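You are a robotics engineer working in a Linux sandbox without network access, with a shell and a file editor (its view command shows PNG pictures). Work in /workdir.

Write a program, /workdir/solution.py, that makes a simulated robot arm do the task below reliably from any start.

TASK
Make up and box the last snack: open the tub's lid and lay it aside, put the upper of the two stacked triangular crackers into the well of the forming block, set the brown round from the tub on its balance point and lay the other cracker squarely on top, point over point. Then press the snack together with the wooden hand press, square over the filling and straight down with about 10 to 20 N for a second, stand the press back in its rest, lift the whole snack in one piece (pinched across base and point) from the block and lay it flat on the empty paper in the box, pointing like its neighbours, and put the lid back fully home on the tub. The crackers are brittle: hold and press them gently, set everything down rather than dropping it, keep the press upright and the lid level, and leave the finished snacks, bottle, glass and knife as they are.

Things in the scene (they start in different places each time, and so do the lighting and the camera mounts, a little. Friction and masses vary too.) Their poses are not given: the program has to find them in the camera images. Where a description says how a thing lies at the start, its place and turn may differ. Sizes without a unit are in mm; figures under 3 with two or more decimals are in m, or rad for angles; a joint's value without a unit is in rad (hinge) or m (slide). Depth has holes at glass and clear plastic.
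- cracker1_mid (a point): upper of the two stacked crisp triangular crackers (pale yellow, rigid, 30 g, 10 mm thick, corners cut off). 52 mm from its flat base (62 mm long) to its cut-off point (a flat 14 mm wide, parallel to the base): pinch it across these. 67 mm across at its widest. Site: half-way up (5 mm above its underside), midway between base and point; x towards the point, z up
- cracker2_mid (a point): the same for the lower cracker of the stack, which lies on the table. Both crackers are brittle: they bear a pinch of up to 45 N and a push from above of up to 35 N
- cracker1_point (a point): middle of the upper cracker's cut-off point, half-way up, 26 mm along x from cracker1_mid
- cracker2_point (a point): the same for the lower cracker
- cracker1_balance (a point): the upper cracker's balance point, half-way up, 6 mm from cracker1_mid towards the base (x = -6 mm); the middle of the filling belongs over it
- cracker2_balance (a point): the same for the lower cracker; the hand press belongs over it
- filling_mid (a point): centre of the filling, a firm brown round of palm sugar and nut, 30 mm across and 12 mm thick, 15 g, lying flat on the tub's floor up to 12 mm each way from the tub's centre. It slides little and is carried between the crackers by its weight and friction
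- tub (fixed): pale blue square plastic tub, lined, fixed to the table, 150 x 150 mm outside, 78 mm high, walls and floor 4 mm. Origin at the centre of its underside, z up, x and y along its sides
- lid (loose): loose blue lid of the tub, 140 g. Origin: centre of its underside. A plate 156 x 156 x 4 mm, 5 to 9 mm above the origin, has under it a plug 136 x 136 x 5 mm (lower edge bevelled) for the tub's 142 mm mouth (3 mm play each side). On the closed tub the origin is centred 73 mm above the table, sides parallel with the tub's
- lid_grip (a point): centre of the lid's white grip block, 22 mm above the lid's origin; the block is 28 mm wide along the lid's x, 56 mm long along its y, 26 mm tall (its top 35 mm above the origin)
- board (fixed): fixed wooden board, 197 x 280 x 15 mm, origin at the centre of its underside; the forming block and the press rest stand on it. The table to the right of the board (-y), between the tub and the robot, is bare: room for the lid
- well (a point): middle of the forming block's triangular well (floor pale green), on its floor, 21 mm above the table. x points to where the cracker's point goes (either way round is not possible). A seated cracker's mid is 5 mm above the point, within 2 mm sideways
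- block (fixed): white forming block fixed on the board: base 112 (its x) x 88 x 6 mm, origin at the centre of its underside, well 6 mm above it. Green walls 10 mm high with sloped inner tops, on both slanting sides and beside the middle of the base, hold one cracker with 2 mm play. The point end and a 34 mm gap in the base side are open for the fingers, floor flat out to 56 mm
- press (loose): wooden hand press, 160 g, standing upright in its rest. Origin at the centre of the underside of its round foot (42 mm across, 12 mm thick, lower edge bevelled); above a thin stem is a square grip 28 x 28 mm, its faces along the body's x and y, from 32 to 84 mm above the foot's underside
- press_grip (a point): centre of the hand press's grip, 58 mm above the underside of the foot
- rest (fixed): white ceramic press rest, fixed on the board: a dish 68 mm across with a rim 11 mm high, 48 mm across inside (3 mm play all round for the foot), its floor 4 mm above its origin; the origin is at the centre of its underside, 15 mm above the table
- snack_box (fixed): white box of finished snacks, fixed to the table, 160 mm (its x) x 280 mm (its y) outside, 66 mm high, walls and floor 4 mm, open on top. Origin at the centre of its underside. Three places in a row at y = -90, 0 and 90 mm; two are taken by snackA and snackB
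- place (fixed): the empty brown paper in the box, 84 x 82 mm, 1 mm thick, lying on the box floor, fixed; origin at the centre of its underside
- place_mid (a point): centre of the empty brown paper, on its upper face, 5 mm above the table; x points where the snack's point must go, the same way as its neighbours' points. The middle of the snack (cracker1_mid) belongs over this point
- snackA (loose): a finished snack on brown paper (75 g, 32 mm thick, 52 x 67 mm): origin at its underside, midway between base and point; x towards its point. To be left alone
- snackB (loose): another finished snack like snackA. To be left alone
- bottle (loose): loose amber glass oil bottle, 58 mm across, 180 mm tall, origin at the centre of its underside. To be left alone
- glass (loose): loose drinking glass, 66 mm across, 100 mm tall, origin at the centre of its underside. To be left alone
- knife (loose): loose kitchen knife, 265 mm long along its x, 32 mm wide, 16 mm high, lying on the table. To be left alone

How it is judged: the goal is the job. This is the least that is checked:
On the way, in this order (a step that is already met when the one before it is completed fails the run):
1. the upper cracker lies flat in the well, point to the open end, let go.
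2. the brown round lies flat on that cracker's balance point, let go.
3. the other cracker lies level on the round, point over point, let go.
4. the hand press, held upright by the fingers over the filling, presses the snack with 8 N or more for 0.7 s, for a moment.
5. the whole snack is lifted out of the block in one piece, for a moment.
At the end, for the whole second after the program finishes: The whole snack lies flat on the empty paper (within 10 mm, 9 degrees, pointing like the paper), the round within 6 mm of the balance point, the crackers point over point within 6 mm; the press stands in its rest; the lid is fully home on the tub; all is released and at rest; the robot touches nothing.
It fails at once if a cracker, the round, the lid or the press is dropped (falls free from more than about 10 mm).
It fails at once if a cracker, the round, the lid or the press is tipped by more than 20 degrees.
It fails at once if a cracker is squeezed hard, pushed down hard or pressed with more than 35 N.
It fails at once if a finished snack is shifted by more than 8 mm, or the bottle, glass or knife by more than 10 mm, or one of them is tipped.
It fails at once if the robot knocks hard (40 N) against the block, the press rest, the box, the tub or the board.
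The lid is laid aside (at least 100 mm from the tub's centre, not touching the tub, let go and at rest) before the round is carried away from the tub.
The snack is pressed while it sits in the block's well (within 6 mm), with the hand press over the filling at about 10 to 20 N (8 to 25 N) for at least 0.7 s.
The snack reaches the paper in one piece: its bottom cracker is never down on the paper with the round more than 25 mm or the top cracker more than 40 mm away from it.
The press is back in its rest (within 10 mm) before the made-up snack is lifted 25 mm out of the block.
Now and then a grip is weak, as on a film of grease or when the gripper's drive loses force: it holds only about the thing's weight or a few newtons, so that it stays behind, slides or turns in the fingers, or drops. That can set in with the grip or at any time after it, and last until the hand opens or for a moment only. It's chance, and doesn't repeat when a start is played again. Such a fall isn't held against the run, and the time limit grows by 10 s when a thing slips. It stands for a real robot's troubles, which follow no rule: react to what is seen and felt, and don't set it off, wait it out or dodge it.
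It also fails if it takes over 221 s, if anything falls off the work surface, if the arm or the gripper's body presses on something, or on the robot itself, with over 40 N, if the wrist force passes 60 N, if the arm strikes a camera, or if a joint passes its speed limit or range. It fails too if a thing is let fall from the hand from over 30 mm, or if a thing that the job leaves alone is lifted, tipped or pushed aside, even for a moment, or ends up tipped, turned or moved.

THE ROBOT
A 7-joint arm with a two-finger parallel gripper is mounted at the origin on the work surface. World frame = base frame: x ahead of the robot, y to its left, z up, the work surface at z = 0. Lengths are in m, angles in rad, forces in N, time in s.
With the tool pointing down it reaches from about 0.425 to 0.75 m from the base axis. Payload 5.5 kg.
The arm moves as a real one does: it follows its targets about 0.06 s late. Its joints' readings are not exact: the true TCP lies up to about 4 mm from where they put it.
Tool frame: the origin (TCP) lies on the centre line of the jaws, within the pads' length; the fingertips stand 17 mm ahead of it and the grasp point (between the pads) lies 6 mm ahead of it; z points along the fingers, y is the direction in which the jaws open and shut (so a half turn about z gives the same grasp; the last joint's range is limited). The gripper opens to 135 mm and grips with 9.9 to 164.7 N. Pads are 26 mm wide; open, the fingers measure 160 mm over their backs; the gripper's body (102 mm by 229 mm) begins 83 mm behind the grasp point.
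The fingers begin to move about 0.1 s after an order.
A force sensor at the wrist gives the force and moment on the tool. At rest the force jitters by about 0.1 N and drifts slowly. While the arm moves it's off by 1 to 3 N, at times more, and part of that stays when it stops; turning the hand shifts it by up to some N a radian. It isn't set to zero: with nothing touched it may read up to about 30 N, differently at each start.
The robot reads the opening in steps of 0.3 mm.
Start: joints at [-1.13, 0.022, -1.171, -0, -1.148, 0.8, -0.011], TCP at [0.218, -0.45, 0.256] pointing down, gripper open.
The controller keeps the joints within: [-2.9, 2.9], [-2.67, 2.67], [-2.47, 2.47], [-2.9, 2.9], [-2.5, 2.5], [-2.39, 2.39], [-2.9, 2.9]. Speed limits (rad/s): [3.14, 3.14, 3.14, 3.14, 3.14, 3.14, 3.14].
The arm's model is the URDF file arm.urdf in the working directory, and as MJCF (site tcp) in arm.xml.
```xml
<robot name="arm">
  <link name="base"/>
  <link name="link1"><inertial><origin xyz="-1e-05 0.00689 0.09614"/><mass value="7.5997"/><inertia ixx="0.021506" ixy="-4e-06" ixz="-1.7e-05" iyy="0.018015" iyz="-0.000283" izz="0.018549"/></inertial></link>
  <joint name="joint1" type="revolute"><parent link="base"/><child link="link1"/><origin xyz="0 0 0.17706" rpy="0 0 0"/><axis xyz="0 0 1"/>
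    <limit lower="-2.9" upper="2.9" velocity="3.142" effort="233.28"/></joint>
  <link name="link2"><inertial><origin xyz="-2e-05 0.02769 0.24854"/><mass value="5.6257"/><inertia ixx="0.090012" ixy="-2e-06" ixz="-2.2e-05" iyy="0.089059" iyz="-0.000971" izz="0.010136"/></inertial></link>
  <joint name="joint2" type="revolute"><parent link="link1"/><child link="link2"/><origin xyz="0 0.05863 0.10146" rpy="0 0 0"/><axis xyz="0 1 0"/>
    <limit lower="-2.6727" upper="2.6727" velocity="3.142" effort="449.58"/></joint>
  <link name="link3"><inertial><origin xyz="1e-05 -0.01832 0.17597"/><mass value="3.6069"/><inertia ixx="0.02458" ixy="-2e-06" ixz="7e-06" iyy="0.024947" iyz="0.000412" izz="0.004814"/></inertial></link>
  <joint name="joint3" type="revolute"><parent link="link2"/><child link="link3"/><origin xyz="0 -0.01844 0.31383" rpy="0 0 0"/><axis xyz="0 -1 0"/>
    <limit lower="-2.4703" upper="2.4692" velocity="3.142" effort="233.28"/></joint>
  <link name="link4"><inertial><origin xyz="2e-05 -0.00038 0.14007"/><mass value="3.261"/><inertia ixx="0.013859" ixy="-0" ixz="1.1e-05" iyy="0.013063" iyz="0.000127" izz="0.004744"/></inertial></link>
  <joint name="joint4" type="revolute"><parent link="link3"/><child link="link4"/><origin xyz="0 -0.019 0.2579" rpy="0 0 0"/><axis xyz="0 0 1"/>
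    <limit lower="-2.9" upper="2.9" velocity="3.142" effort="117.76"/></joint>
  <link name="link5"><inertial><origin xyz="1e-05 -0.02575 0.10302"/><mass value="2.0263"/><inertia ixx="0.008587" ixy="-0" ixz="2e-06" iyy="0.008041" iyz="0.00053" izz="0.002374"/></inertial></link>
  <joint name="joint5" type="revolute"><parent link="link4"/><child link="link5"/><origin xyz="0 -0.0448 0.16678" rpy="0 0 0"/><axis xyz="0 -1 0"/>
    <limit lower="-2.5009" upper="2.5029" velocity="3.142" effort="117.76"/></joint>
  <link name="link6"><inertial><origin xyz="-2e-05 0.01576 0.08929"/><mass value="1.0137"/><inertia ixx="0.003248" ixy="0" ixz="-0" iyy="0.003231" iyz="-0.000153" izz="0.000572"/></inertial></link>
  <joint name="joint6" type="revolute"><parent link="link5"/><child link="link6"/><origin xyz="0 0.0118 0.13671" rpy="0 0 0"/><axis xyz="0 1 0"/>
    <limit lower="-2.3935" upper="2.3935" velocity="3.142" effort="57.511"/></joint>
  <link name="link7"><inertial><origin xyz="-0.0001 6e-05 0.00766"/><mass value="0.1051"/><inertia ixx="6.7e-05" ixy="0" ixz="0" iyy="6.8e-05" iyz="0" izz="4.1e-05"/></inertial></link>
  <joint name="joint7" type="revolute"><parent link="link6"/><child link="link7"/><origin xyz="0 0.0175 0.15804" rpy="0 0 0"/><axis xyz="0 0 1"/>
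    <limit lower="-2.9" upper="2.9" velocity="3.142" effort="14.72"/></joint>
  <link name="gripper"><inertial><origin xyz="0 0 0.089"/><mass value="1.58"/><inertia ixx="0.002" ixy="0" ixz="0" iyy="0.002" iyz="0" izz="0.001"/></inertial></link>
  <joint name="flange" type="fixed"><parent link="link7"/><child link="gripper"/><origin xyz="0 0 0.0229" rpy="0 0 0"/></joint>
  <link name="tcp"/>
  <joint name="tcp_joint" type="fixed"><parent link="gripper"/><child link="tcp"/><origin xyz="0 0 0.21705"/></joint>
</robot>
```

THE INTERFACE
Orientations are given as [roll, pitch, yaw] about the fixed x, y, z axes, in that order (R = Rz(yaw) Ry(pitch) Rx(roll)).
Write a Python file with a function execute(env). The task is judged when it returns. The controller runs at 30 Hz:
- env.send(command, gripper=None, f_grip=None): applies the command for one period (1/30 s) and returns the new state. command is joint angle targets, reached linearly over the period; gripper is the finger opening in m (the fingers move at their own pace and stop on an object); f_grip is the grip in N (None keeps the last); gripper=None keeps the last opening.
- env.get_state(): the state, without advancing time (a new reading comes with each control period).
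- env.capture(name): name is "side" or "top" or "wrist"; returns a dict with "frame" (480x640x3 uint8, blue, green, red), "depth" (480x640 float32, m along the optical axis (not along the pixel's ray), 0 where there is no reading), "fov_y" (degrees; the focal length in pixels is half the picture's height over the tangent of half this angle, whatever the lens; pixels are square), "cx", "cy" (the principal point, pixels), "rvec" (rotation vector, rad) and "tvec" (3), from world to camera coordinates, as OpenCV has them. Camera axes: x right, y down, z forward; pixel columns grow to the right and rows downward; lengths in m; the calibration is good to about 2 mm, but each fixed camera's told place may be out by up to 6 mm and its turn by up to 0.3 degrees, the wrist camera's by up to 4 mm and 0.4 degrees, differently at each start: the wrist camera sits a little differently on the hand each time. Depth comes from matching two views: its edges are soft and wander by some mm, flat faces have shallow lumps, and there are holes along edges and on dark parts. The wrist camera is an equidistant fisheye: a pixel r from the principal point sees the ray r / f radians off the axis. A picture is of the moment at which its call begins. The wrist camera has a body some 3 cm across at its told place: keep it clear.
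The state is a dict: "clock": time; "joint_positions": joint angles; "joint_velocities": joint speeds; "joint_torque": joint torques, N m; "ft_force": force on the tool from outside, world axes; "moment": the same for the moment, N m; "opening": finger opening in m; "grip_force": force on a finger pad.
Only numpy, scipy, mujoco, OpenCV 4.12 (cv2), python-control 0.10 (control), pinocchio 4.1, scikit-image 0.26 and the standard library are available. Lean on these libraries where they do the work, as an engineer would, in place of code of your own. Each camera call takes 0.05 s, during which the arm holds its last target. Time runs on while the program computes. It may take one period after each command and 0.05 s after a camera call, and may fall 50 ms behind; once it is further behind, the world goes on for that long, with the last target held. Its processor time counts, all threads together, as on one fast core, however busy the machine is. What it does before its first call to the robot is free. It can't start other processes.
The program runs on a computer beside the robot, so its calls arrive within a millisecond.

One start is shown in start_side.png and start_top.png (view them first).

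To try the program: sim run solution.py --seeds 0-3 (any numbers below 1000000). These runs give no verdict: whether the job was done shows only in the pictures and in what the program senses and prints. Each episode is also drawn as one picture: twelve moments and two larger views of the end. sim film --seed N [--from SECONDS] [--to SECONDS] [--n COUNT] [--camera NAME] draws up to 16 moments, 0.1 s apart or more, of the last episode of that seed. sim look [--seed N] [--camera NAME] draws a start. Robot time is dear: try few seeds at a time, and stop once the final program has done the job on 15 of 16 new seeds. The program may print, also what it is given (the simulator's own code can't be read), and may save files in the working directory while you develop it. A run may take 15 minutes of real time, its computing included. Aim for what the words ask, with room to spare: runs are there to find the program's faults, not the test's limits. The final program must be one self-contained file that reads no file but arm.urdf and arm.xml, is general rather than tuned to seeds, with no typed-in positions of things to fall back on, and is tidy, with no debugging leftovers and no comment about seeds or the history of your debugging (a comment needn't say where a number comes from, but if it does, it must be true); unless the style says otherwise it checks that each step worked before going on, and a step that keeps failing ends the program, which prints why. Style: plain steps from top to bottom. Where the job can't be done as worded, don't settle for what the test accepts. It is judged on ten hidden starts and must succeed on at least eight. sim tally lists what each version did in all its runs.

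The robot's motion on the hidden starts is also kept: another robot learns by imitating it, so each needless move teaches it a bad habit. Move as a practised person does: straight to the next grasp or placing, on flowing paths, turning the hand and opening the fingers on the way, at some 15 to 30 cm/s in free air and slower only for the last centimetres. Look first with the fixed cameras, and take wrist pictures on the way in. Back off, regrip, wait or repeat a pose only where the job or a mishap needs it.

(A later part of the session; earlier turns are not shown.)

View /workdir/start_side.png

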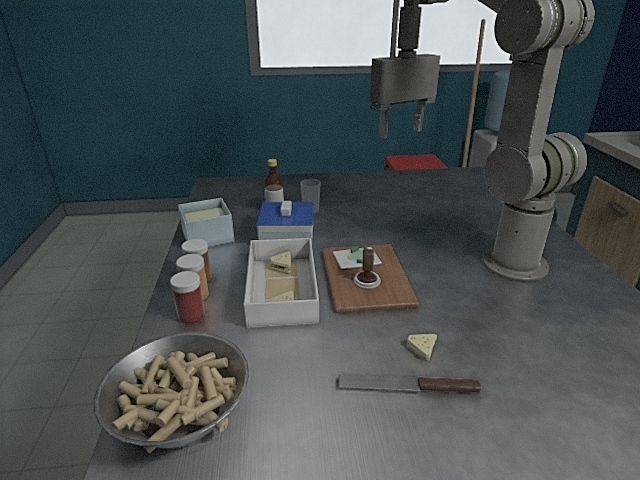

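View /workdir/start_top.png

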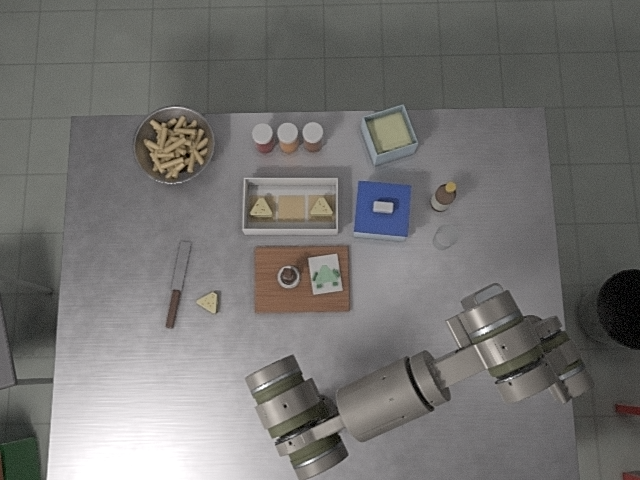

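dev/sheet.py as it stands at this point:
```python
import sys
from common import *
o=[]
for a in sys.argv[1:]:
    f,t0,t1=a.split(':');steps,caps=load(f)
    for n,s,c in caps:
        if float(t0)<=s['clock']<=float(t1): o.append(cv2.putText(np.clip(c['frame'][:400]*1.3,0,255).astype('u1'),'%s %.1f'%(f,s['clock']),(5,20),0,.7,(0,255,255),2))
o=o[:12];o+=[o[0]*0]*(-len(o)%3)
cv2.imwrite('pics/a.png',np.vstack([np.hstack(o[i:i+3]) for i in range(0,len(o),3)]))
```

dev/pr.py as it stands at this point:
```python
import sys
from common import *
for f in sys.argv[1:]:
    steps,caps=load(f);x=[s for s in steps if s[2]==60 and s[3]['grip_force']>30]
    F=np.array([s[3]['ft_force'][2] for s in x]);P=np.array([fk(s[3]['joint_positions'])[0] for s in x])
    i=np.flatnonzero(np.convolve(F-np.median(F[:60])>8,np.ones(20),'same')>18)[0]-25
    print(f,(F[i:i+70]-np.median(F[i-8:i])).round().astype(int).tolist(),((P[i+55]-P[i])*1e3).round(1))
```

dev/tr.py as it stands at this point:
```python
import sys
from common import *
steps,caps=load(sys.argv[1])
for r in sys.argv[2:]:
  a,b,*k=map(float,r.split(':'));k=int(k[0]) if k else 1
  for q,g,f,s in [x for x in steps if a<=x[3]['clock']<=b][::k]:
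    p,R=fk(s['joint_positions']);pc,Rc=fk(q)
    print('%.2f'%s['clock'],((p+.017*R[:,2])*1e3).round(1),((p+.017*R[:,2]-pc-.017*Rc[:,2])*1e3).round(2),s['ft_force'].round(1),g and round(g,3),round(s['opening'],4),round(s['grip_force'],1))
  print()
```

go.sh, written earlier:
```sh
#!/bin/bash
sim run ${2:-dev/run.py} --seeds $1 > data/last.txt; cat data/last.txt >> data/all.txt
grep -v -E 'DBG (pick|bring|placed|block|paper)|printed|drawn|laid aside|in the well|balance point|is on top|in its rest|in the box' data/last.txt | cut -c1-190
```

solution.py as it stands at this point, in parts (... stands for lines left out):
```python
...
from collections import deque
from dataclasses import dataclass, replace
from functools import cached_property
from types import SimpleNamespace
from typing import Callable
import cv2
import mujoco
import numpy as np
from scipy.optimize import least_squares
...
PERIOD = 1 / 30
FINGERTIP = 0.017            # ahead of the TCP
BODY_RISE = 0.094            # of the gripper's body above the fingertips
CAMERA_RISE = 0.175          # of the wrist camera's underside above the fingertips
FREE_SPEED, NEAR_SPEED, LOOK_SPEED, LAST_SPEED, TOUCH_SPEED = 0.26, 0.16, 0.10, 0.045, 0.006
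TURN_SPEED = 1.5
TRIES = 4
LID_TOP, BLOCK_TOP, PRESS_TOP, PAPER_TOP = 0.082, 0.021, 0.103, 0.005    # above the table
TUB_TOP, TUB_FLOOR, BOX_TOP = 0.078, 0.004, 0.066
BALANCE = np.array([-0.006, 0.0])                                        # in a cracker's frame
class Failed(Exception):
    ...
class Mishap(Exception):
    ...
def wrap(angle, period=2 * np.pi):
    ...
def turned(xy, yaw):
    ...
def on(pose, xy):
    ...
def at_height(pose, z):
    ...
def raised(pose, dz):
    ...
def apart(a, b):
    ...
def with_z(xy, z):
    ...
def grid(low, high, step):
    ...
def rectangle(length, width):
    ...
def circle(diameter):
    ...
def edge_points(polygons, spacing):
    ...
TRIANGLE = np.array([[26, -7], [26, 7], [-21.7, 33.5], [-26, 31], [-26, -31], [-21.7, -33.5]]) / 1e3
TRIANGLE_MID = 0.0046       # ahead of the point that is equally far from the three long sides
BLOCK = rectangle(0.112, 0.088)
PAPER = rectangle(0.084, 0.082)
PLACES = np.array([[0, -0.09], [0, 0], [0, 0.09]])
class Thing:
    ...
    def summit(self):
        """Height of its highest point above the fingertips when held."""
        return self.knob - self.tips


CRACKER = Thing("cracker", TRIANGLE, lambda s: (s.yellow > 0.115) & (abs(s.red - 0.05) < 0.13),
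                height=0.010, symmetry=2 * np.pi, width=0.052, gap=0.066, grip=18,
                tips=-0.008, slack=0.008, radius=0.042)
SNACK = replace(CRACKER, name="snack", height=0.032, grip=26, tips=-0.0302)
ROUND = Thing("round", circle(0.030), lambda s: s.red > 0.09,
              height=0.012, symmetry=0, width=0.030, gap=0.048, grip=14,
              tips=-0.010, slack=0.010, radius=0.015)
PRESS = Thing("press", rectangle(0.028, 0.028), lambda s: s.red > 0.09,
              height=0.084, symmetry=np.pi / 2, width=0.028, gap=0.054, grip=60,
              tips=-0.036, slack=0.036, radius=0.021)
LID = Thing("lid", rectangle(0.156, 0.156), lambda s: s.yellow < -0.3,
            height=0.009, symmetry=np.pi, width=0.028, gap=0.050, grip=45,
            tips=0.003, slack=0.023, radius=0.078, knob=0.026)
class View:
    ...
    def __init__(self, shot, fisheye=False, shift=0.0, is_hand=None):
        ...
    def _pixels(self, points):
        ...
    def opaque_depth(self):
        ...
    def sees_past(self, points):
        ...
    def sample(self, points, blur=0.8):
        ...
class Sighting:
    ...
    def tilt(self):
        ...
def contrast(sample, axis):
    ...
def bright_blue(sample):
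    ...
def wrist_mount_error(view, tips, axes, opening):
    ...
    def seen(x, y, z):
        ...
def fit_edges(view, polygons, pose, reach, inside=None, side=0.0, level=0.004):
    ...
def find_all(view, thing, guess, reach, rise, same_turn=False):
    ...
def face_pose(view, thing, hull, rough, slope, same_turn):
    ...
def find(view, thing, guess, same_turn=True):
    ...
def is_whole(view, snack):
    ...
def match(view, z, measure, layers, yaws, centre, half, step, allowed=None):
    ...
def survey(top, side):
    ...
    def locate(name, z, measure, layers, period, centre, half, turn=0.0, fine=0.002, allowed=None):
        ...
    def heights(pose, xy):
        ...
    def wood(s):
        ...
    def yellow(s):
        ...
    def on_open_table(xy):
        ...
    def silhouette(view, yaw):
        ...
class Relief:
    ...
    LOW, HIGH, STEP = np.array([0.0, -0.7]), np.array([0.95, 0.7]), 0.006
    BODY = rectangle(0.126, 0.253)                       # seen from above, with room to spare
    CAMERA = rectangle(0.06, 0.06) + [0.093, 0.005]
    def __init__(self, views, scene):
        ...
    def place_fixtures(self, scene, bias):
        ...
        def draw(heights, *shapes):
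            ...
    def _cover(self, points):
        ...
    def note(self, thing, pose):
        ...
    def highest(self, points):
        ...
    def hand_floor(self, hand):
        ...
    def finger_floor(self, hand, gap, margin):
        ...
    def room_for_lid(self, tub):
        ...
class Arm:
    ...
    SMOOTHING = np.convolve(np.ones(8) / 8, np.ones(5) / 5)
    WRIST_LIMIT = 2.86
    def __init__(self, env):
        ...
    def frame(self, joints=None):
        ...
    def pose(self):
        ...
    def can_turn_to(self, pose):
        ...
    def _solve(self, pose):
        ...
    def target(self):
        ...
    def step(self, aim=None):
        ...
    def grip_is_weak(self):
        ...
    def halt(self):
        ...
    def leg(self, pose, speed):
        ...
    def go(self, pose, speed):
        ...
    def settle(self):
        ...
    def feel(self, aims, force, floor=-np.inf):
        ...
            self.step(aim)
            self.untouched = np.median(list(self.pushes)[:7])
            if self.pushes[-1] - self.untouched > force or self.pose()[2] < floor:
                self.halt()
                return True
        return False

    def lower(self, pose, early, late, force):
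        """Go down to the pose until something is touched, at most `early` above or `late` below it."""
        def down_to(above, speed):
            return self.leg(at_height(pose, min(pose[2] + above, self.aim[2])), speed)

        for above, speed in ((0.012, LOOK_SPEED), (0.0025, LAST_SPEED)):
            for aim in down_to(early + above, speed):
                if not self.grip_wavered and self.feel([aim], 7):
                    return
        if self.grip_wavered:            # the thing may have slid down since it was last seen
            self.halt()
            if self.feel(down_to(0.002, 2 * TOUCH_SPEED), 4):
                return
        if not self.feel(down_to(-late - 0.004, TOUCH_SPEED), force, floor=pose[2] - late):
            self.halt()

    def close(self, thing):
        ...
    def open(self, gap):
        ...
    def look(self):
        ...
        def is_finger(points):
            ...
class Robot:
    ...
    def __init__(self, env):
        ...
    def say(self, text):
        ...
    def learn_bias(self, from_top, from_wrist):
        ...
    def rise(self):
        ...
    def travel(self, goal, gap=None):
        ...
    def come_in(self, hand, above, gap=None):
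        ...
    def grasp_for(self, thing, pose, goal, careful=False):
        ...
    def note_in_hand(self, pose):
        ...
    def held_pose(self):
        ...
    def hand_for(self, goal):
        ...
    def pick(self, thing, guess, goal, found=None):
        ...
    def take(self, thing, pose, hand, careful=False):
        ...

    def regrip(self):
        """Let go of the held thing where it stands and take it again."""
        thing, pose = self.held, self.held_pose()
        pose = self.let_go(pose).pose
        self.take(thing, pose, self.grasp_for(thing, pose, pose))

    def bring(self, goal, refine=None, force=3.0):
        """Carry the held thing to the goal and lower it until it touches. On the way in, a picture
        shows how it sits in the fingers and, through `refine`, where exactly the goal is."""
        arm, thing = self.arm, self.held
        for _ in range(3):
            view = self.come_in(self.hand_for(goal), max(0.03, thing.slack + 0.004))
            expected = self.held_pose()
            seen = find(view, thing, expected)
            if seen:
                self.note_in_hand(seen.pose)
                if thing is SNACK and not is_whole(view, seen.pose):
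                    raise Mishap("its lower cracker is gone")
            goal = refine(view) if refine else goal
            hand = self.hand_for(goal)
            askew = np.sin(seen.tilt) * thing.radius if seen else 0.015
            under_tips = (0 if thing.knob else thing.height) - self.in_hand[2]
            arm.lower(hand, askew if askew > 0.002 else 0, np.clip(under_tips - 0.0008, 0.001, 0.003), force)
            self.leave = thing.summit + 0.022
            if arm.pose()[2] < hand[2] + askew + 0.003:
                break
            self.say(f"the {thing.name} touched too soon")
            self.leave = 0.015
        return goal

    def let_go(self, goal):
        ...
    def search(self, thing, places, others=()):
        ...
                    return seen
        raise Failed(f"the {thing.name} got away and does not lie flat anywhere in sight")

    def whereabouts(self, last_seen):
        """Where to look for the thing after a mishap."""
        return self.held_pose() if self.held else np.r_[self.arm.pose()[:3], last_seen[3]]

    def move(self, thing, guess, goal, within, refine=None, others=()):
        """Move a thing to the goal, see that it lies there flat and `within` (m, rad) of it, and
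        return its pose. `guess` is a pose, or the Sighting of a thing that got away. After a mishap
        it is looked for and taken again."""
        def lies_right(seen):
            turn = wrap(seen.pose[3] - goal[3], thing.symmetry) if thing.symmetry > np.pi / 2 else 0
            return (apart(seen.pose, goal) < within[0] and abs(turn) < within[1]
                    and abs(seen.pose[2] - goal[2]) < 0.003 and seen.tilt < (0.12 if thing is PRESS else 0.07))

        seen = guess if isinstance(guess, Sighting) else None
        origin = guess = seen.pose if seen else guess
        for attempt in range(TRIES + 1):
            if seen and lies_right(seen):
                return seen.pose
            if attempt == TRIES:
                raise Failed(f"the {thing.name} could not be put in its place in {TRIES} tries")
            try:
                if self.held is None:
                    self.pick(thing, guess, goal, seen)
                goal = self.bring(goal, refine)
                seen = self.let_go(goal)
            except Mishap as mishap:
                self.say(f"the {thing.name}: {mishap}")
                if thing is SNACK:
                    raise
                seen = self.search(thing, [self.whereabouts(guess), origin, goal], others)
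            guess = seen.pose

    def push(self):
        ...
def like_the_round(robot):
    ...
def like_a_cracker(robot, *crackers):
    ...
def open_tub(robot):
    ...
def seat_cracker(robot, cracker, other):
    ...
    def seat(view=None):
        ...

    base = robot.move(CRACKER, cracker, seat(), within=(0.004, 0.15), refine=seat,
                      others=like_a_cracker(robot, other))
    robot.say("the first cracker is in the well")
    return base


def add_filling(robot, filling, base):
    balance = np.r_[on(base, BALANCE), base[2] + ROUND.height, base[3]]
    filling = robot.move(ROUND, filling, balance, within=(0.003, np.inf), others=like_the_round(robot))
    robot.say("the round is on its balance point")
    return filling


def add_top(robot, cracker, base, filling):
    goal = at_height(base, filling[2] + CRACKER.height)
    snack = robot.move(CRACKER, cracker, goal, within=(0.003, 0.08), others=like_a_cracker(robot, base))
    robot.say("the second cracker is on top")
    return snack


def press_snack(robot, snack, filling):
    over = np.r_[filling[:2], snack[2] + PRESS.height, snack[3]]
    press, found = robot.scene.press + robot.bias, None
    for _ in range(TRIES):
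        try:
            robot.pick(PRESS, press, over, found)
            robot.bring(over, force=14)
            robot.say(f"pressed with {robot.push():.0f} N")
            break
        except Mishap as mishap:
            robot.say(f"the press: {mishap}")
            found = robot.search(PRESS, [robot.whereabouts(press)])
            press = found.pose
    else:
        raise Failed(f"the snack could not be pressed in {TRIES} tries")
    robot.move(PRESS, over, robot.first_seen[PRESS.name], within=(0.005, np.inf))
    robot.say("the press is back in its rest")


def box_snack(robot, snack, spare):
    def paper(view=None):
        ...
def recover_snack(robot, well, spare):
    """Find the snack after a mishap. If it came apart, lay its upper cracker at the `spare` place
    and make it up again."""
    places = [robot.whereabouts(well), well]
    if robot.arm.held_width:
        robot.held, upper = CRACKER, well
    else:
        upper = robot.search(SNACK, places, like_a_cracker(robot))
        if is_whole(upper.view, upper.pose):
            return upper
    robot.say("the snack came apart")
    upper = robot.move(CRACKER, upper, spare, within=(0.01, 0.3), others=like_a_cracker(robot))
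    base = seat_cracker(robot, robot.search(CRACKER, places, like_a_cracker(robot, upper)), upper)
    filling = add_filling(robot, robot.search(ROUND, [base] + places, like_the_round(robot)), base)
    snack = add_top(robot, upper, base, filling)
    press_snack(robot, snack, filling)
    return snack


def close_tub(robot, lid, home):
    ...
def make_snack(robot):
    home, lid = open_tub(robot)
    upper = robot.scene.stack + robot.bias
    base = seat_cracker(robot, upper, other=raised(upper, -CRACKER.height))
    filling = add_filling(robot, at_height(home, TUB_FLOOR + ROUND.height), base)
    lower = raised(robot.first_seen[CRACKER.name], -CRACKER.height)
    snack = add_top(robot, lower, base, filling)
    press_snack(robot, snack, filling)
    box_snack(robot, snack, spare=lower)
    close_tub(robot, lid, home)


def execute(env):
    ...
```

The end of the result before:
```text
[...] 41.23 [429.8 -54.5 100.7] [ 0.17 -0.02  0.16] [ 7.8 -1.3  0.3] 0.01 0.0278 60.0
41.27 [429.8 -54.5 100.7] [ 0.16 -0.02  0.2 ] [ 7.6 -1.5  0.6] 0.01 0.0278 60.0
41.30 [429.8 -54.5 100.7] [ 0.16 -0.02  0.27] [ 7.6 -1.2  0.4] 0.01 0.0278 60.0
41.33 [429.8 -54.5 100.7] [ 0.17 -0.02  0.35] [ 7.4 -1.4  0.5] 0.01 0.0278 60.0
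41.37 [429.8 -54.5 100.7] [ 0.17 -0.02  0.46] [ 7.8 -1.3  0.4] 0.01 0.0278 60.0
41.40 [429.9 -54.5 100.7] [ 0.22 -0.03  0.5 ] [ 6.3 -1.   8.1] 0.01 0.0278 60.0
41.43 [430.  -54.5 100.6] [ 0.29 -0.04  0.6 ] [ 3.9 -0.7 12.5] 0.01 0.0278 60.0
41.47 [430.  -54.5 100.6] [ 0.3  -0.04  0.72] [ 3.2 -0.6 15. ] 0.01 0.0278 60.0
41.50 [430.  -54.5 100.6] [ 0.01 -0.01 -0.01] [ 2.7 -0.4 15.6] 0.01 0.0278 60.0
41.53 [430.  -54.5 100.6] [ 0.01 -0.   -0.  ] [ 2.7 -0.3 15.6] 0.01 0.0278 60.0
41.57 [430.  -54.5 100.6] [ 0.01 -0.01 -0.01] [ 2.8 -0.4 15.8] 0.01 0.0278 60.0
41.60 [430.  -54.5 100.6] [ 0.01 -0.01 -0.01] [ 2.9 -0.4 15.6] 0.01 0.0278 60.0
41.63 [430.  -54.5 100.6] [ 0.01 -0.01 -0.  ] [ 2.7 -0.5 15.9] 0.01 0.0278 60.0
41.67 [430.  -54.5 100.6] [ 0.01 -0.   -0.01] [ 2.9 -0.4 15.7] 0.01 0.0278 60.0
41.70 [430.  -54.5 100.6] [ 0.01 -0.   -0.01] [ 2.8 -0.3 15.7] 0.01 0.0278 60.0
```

```bash
cd /workdir && python - <<'E'
exec(open('dev/ed.py').read())
rep("robot.bring(over, force=14)","robot.bring(over)")
rep("def bring(self, goal, refine=None, force=3.0):","def bring(self, goal, refine=None):")
rep("np.clip(under_tips - 0.0008, 0.001, 0.003), force)","np.clip(under_tips - 0.002, 0.001, 0.003))")
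rep("def lower(self, pose, early, late, force):","def lower(self, pose, early, late):")
rep("TOUCH_SPEED), force, floor=pose[2] - late)","TOUCH_SPEED), 3, floor=pose[2] - late)")
rep("tips=-0.010, slack=0.010, radius=0.015)","tips=-0.008, slack=0.008, radius=0.015)")
rep("def move(self, thing, guess, goal, within, refine=None, others=()):","def move(self, thing, guess, goal, within, refine=None, recheck=None, others=()):")
rep("""        it is looked for and taken again.\"\"\"""","""        it is looked for and taken again. `refine` and `recheck` give the goal anew from the
        pictures before and after setting down.\"\"\"""")
rep("""                seen = self.let_go(goal)
            except""","""                seen = self.let_go(goal)
                goal = recheck(seen.view) if recheck else goal
            except""")
span("def add_filling","def add_top",'''def add_filling(robot, filling, base):
    """Returns the poses of the round and of the cracker under it, which has some play in the well."""
    def balance(view=None):
        nonlocal base
        if view:
            fitted, share = fit_edges(view, [TRIANGLE], base, 0.006, side=CRACKER.height)
            if share > 0.35 and apart(fitted, base) > 0.002:
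                base = at_height(fitted, base[2])
        return np.r_[on(base, BALANCE), base[2] + ROUND.height, base[3]]

    filling = robot.move(ROUND, filling, balance(), within=(0.003, np.inf), recheck=balance,
                         others=like_the_round(robot))
    robot.say("the round is on its balance point")
    return filling, base


''')
rep("    filling = add_filling(robot, robot.search","    filling, base = add_filling(robot, robot.search")
rep("    filling = add_filling(robot, at_height","    filling, base = add_filling(robot, at_height")
rep("""        for attempt in range(TRIES + 1):
            if seen and lies_right(seen):
                return seen.pose
""","""        for attempt in range(TRIES + 1):
            if seen and lies_right(seen):
                return seen.pose
            if seen and self.held is None and attempt < TRIES:
                self.say(f"the {thing.name} does not lie right yet")
""")
save()
E
python dev/mkinj.py; cat dev/mkinj.py; dev/go.sh 10-11 dev/injA.py
```

```text
import sys
src=open('/workdir/dev/run.py').read()
for name,plan in dict(A={18:[(0.5,2.0)],14:[(0.6,2.2)]},B={26:[(0.45,1.9)]},C={60:[(0.6,1.9)]},D={45:[(0.5,1.9)]}).items():
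    open('/workdir/dev/inj%s.py'%name,'w').write(src.replace('''        st=s.env.send(q,gripper,f_grip)''','''        import random
        now=s.env.get_state();t=now['clock'];held=gripper is not None and f_grip and gripper<now['opening']-.01 and now['grip_force']>5
        if held and s.t0 is None and s.plan.get(f_grip): s.t0=t+random.uniform(*s.plan[f_grip].pop());s.w=now['opening'];print('INJECT at',round(s.t0,2))
        if s.t0 is not None and t>s.t0:
            if t<s.t0+.2: gripper=s.w+.002
            else: s.t0=None
        st=s.env.send(q,gripper,f_grip)''').replace('s.steps=[];','s.steps=[];s.t0=None;s.plan=%r;'%plan))
seed 10: ran (42.58 s, 0.33 s of it while the program computed)
  peaks (forces smoothed over 0.04 s; joint_speed as a share of its limit): {'wrist_N': 29.16, 'joint_speed': 0.55}
    INJECT at 11.85
     12.3 s  the cracker: it slipped out of the fingers
     13.0 s  the cracker does not lie right yet
     18.7 s  the cracker: it is not to be seen where it was set down
    INJECT at 28.3
     28.7 s  the round: it slipped out of the fingers
     29.5 s  the round does not lie right yet
     32.1 s  the round: a finger came down on something
    Stopped: the round got away and does not lie flat anywhere in sight.
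    /workdir/data/run_224969_27724.pkl
seed 11: ran (63.98 s, 0.33 s of it while the program computed)
  peaks (forces smoothed over 0.04 s; joint_speed as a share of its limit): {'wrist_N': 15.17, 'joint_speed': 0.29}
    INJECT at 11.63
     12.0 s  the cracker: it slipped out of the fingers
    INJECT at 17.69
     18.1 s  the round: it slipped out of the fingers
     20.0 s  the round does not lie right yet
     26.8 s  the round does not lie right yet
     44.1 s  pressed with 16 N
     50.2 s  the grip on the snack is weak
     61.7 s  the lid is home
    /workdir/data/run_225036_27726.pkl
2 run
```

```bash
cd /workdir && python dev/sheet.py 27724:12:43; cp pics/a.png pics/b.png; python dev/sheet.py 27726:11.9:34; cd dev; python pr.py 27726; python tr.py 27724 29.4:32.3:3
```

View /workdir/pics/b.png

View /workdir/pics/a.png

```text
27726 [0, 0, 0, 0, 3, 4, 2, 2, 2, 3, 3, 2, 2, 2, 2, 7, 11, 15, 16, 16, 16, 16, 16, 16, 16, 16, 16, 16, 16, 16, 16, 16, 16, 16, 16, 16, 16, 16, 16, 16, 16, 16, 16, 16, 16, 16, 16, 16, 16, 16, 16, 16, 16, 16, 15, -1, -2, -2, -2, 0, 1, 2, 1, 0, 0, 1, 1, 1, 2, 1] [ 0.2  0.  -0.6]
29.43 [446.6  -1.8 129.1] [-0.26 -0.41  0.09] [2.3 8.9 5.3] 0.048 0.0481 0.0
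29.57 [446.7  -1.6 129.1] [-0.3   0.69  0.09] [1.8 9.  5. ] 0.048 0.0481 0.0
29.68 [446.8  -2.7 129.1] [-1.53  6.09  0.37] [ 1.4 11.   4.1] 0.048 0.0481 0.0
29.77 [446.4 -12.4 128.3] [-5.13 12.39  0.27] [-1.  10.5  5.1] 0.048 0.0481 0.0
29.88 [447.6 -31.3 126.4] [-8.68 16.87 -0.63] [ 0.8 10.   4.6] 0.048 0.0481 0.0
29.98 [452.6 -55.2 124.8] [-8.47 16.9   1.11] [0.4 8.2 7.1] 0.048 0.0481 0.0
30.07 [457.5 -77.  119.2] [-7.3  13.68  6.27] [0.2 6.5 4. ] 0.048 0.0481 0.0
30.18 [464.5 -92.8 108.9] [-2.54  8.5  13.81] [3.1 7.1 5.3] 0.048 0.0481 0.0
30.27 [ 466.6 -100.5   90.7] [-1.23  5.   13.57] [2.7 7.1 4.7] 0.048 0.0481 0.0
30.43 [ 467.3 -103.5   74. ] [-0.76  3.05  9.3 ] [0.4 8.1 5.1] 0.048 0.0481 0.0
30.52 [ 468.1 -104.9   62.5] [0.   1.75 6.81] [2.1 8.9 3.1] 0.048 0.0481 0.0
30.62 [ 467.8 -105.5   52.7] [-0.2   1.11  5.69] [2.7 9.1 3.6] 0.048 0.0481 0.0
30.73 [ 467.8 -106.    43.6] [-0.25  0.64  4.93] [1.2 8.6 5.6] 0.048 0.0481 0.0
30.82 [ 467.8 -106.3   35.4] [-0.27  0.34  3.33] [1.6 8.  5.3] 0.048 0.0481 0.0
30.93 [ 467.7 -106.4   30.1] [-0.33  0.19  1.54] [1.3 8.6 4.3] 0.048 0.0481 0.0
31.02 [ 467.8 -106.5   27.5] [-0.29  0.1   0.75] [1.9 8.2 4.9] 0.048 0.0481 0.0
31.12 [ 467.9 -106.6   26.1] [-0.19  0.06  0.81] [1.9 9.4 4.8] 0.048 0.0481 0.0
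31.23 [ 467.9 -106.6   24.6] [-0.12  0.04  0.87] [1.9 8.5 4.8] 0.048 0.0481 0.0
31.32 [ 468.6 -106.7   23.1] [ 0.52 -0.11  0.85] [1.9 8.1 5.2] 0.048 0.0481 0.0
31.43 [ 468.5 -106.7   21.6] [ 0.49 -0.11  0.82] [2.  8.2 5. ] 0.048 0.0481 0.0
31.52 [ 468.5 -106.7   20. ] [ 0.46 -0.1   0.79] [1.1 7.6 5. ] 0.048 0.0481 0.0
31.62 [ 468.5 -106.7   18.5] [ 0.47 -0.1   0.79] [1.9 8.3 5.4] 0.048 0.0481 0.0
31.73 [ 468.5 -106.7   17. ] [ 0.46 -0.1   0.78] [2.1 9.  5. ] 0.048 0.0481 0.0
31.82 [ 468.5 -106.7   15.5] [ 0.47 -0.1   0.78] [1.7 8.2 5. ] 0.048 0.0481 0.0
31.93 [ 468.6 -106.7   15.3] [ 0.02 -0.   -0.06] [-10.   11.5  32.2] 0.048 0.0481 13.5
32.02 [ 468.6 -106.7   15.3] [ 0.03 -0.   -0.74] [-9.4 11.  31.8] 0.048 0.0481 13.3
32.12 [ 468.6 -106.7   15.3] [ 0.04 -0.01 -2.87] [-9.5 11.3 31.7] 0.048 0.0481 13.3
32.23 [ 467.7 -106.5   15.5] [-0.84  0.2  -5.88] [1.9 8.1 4.4] 0.056 0.0481 0.0
```

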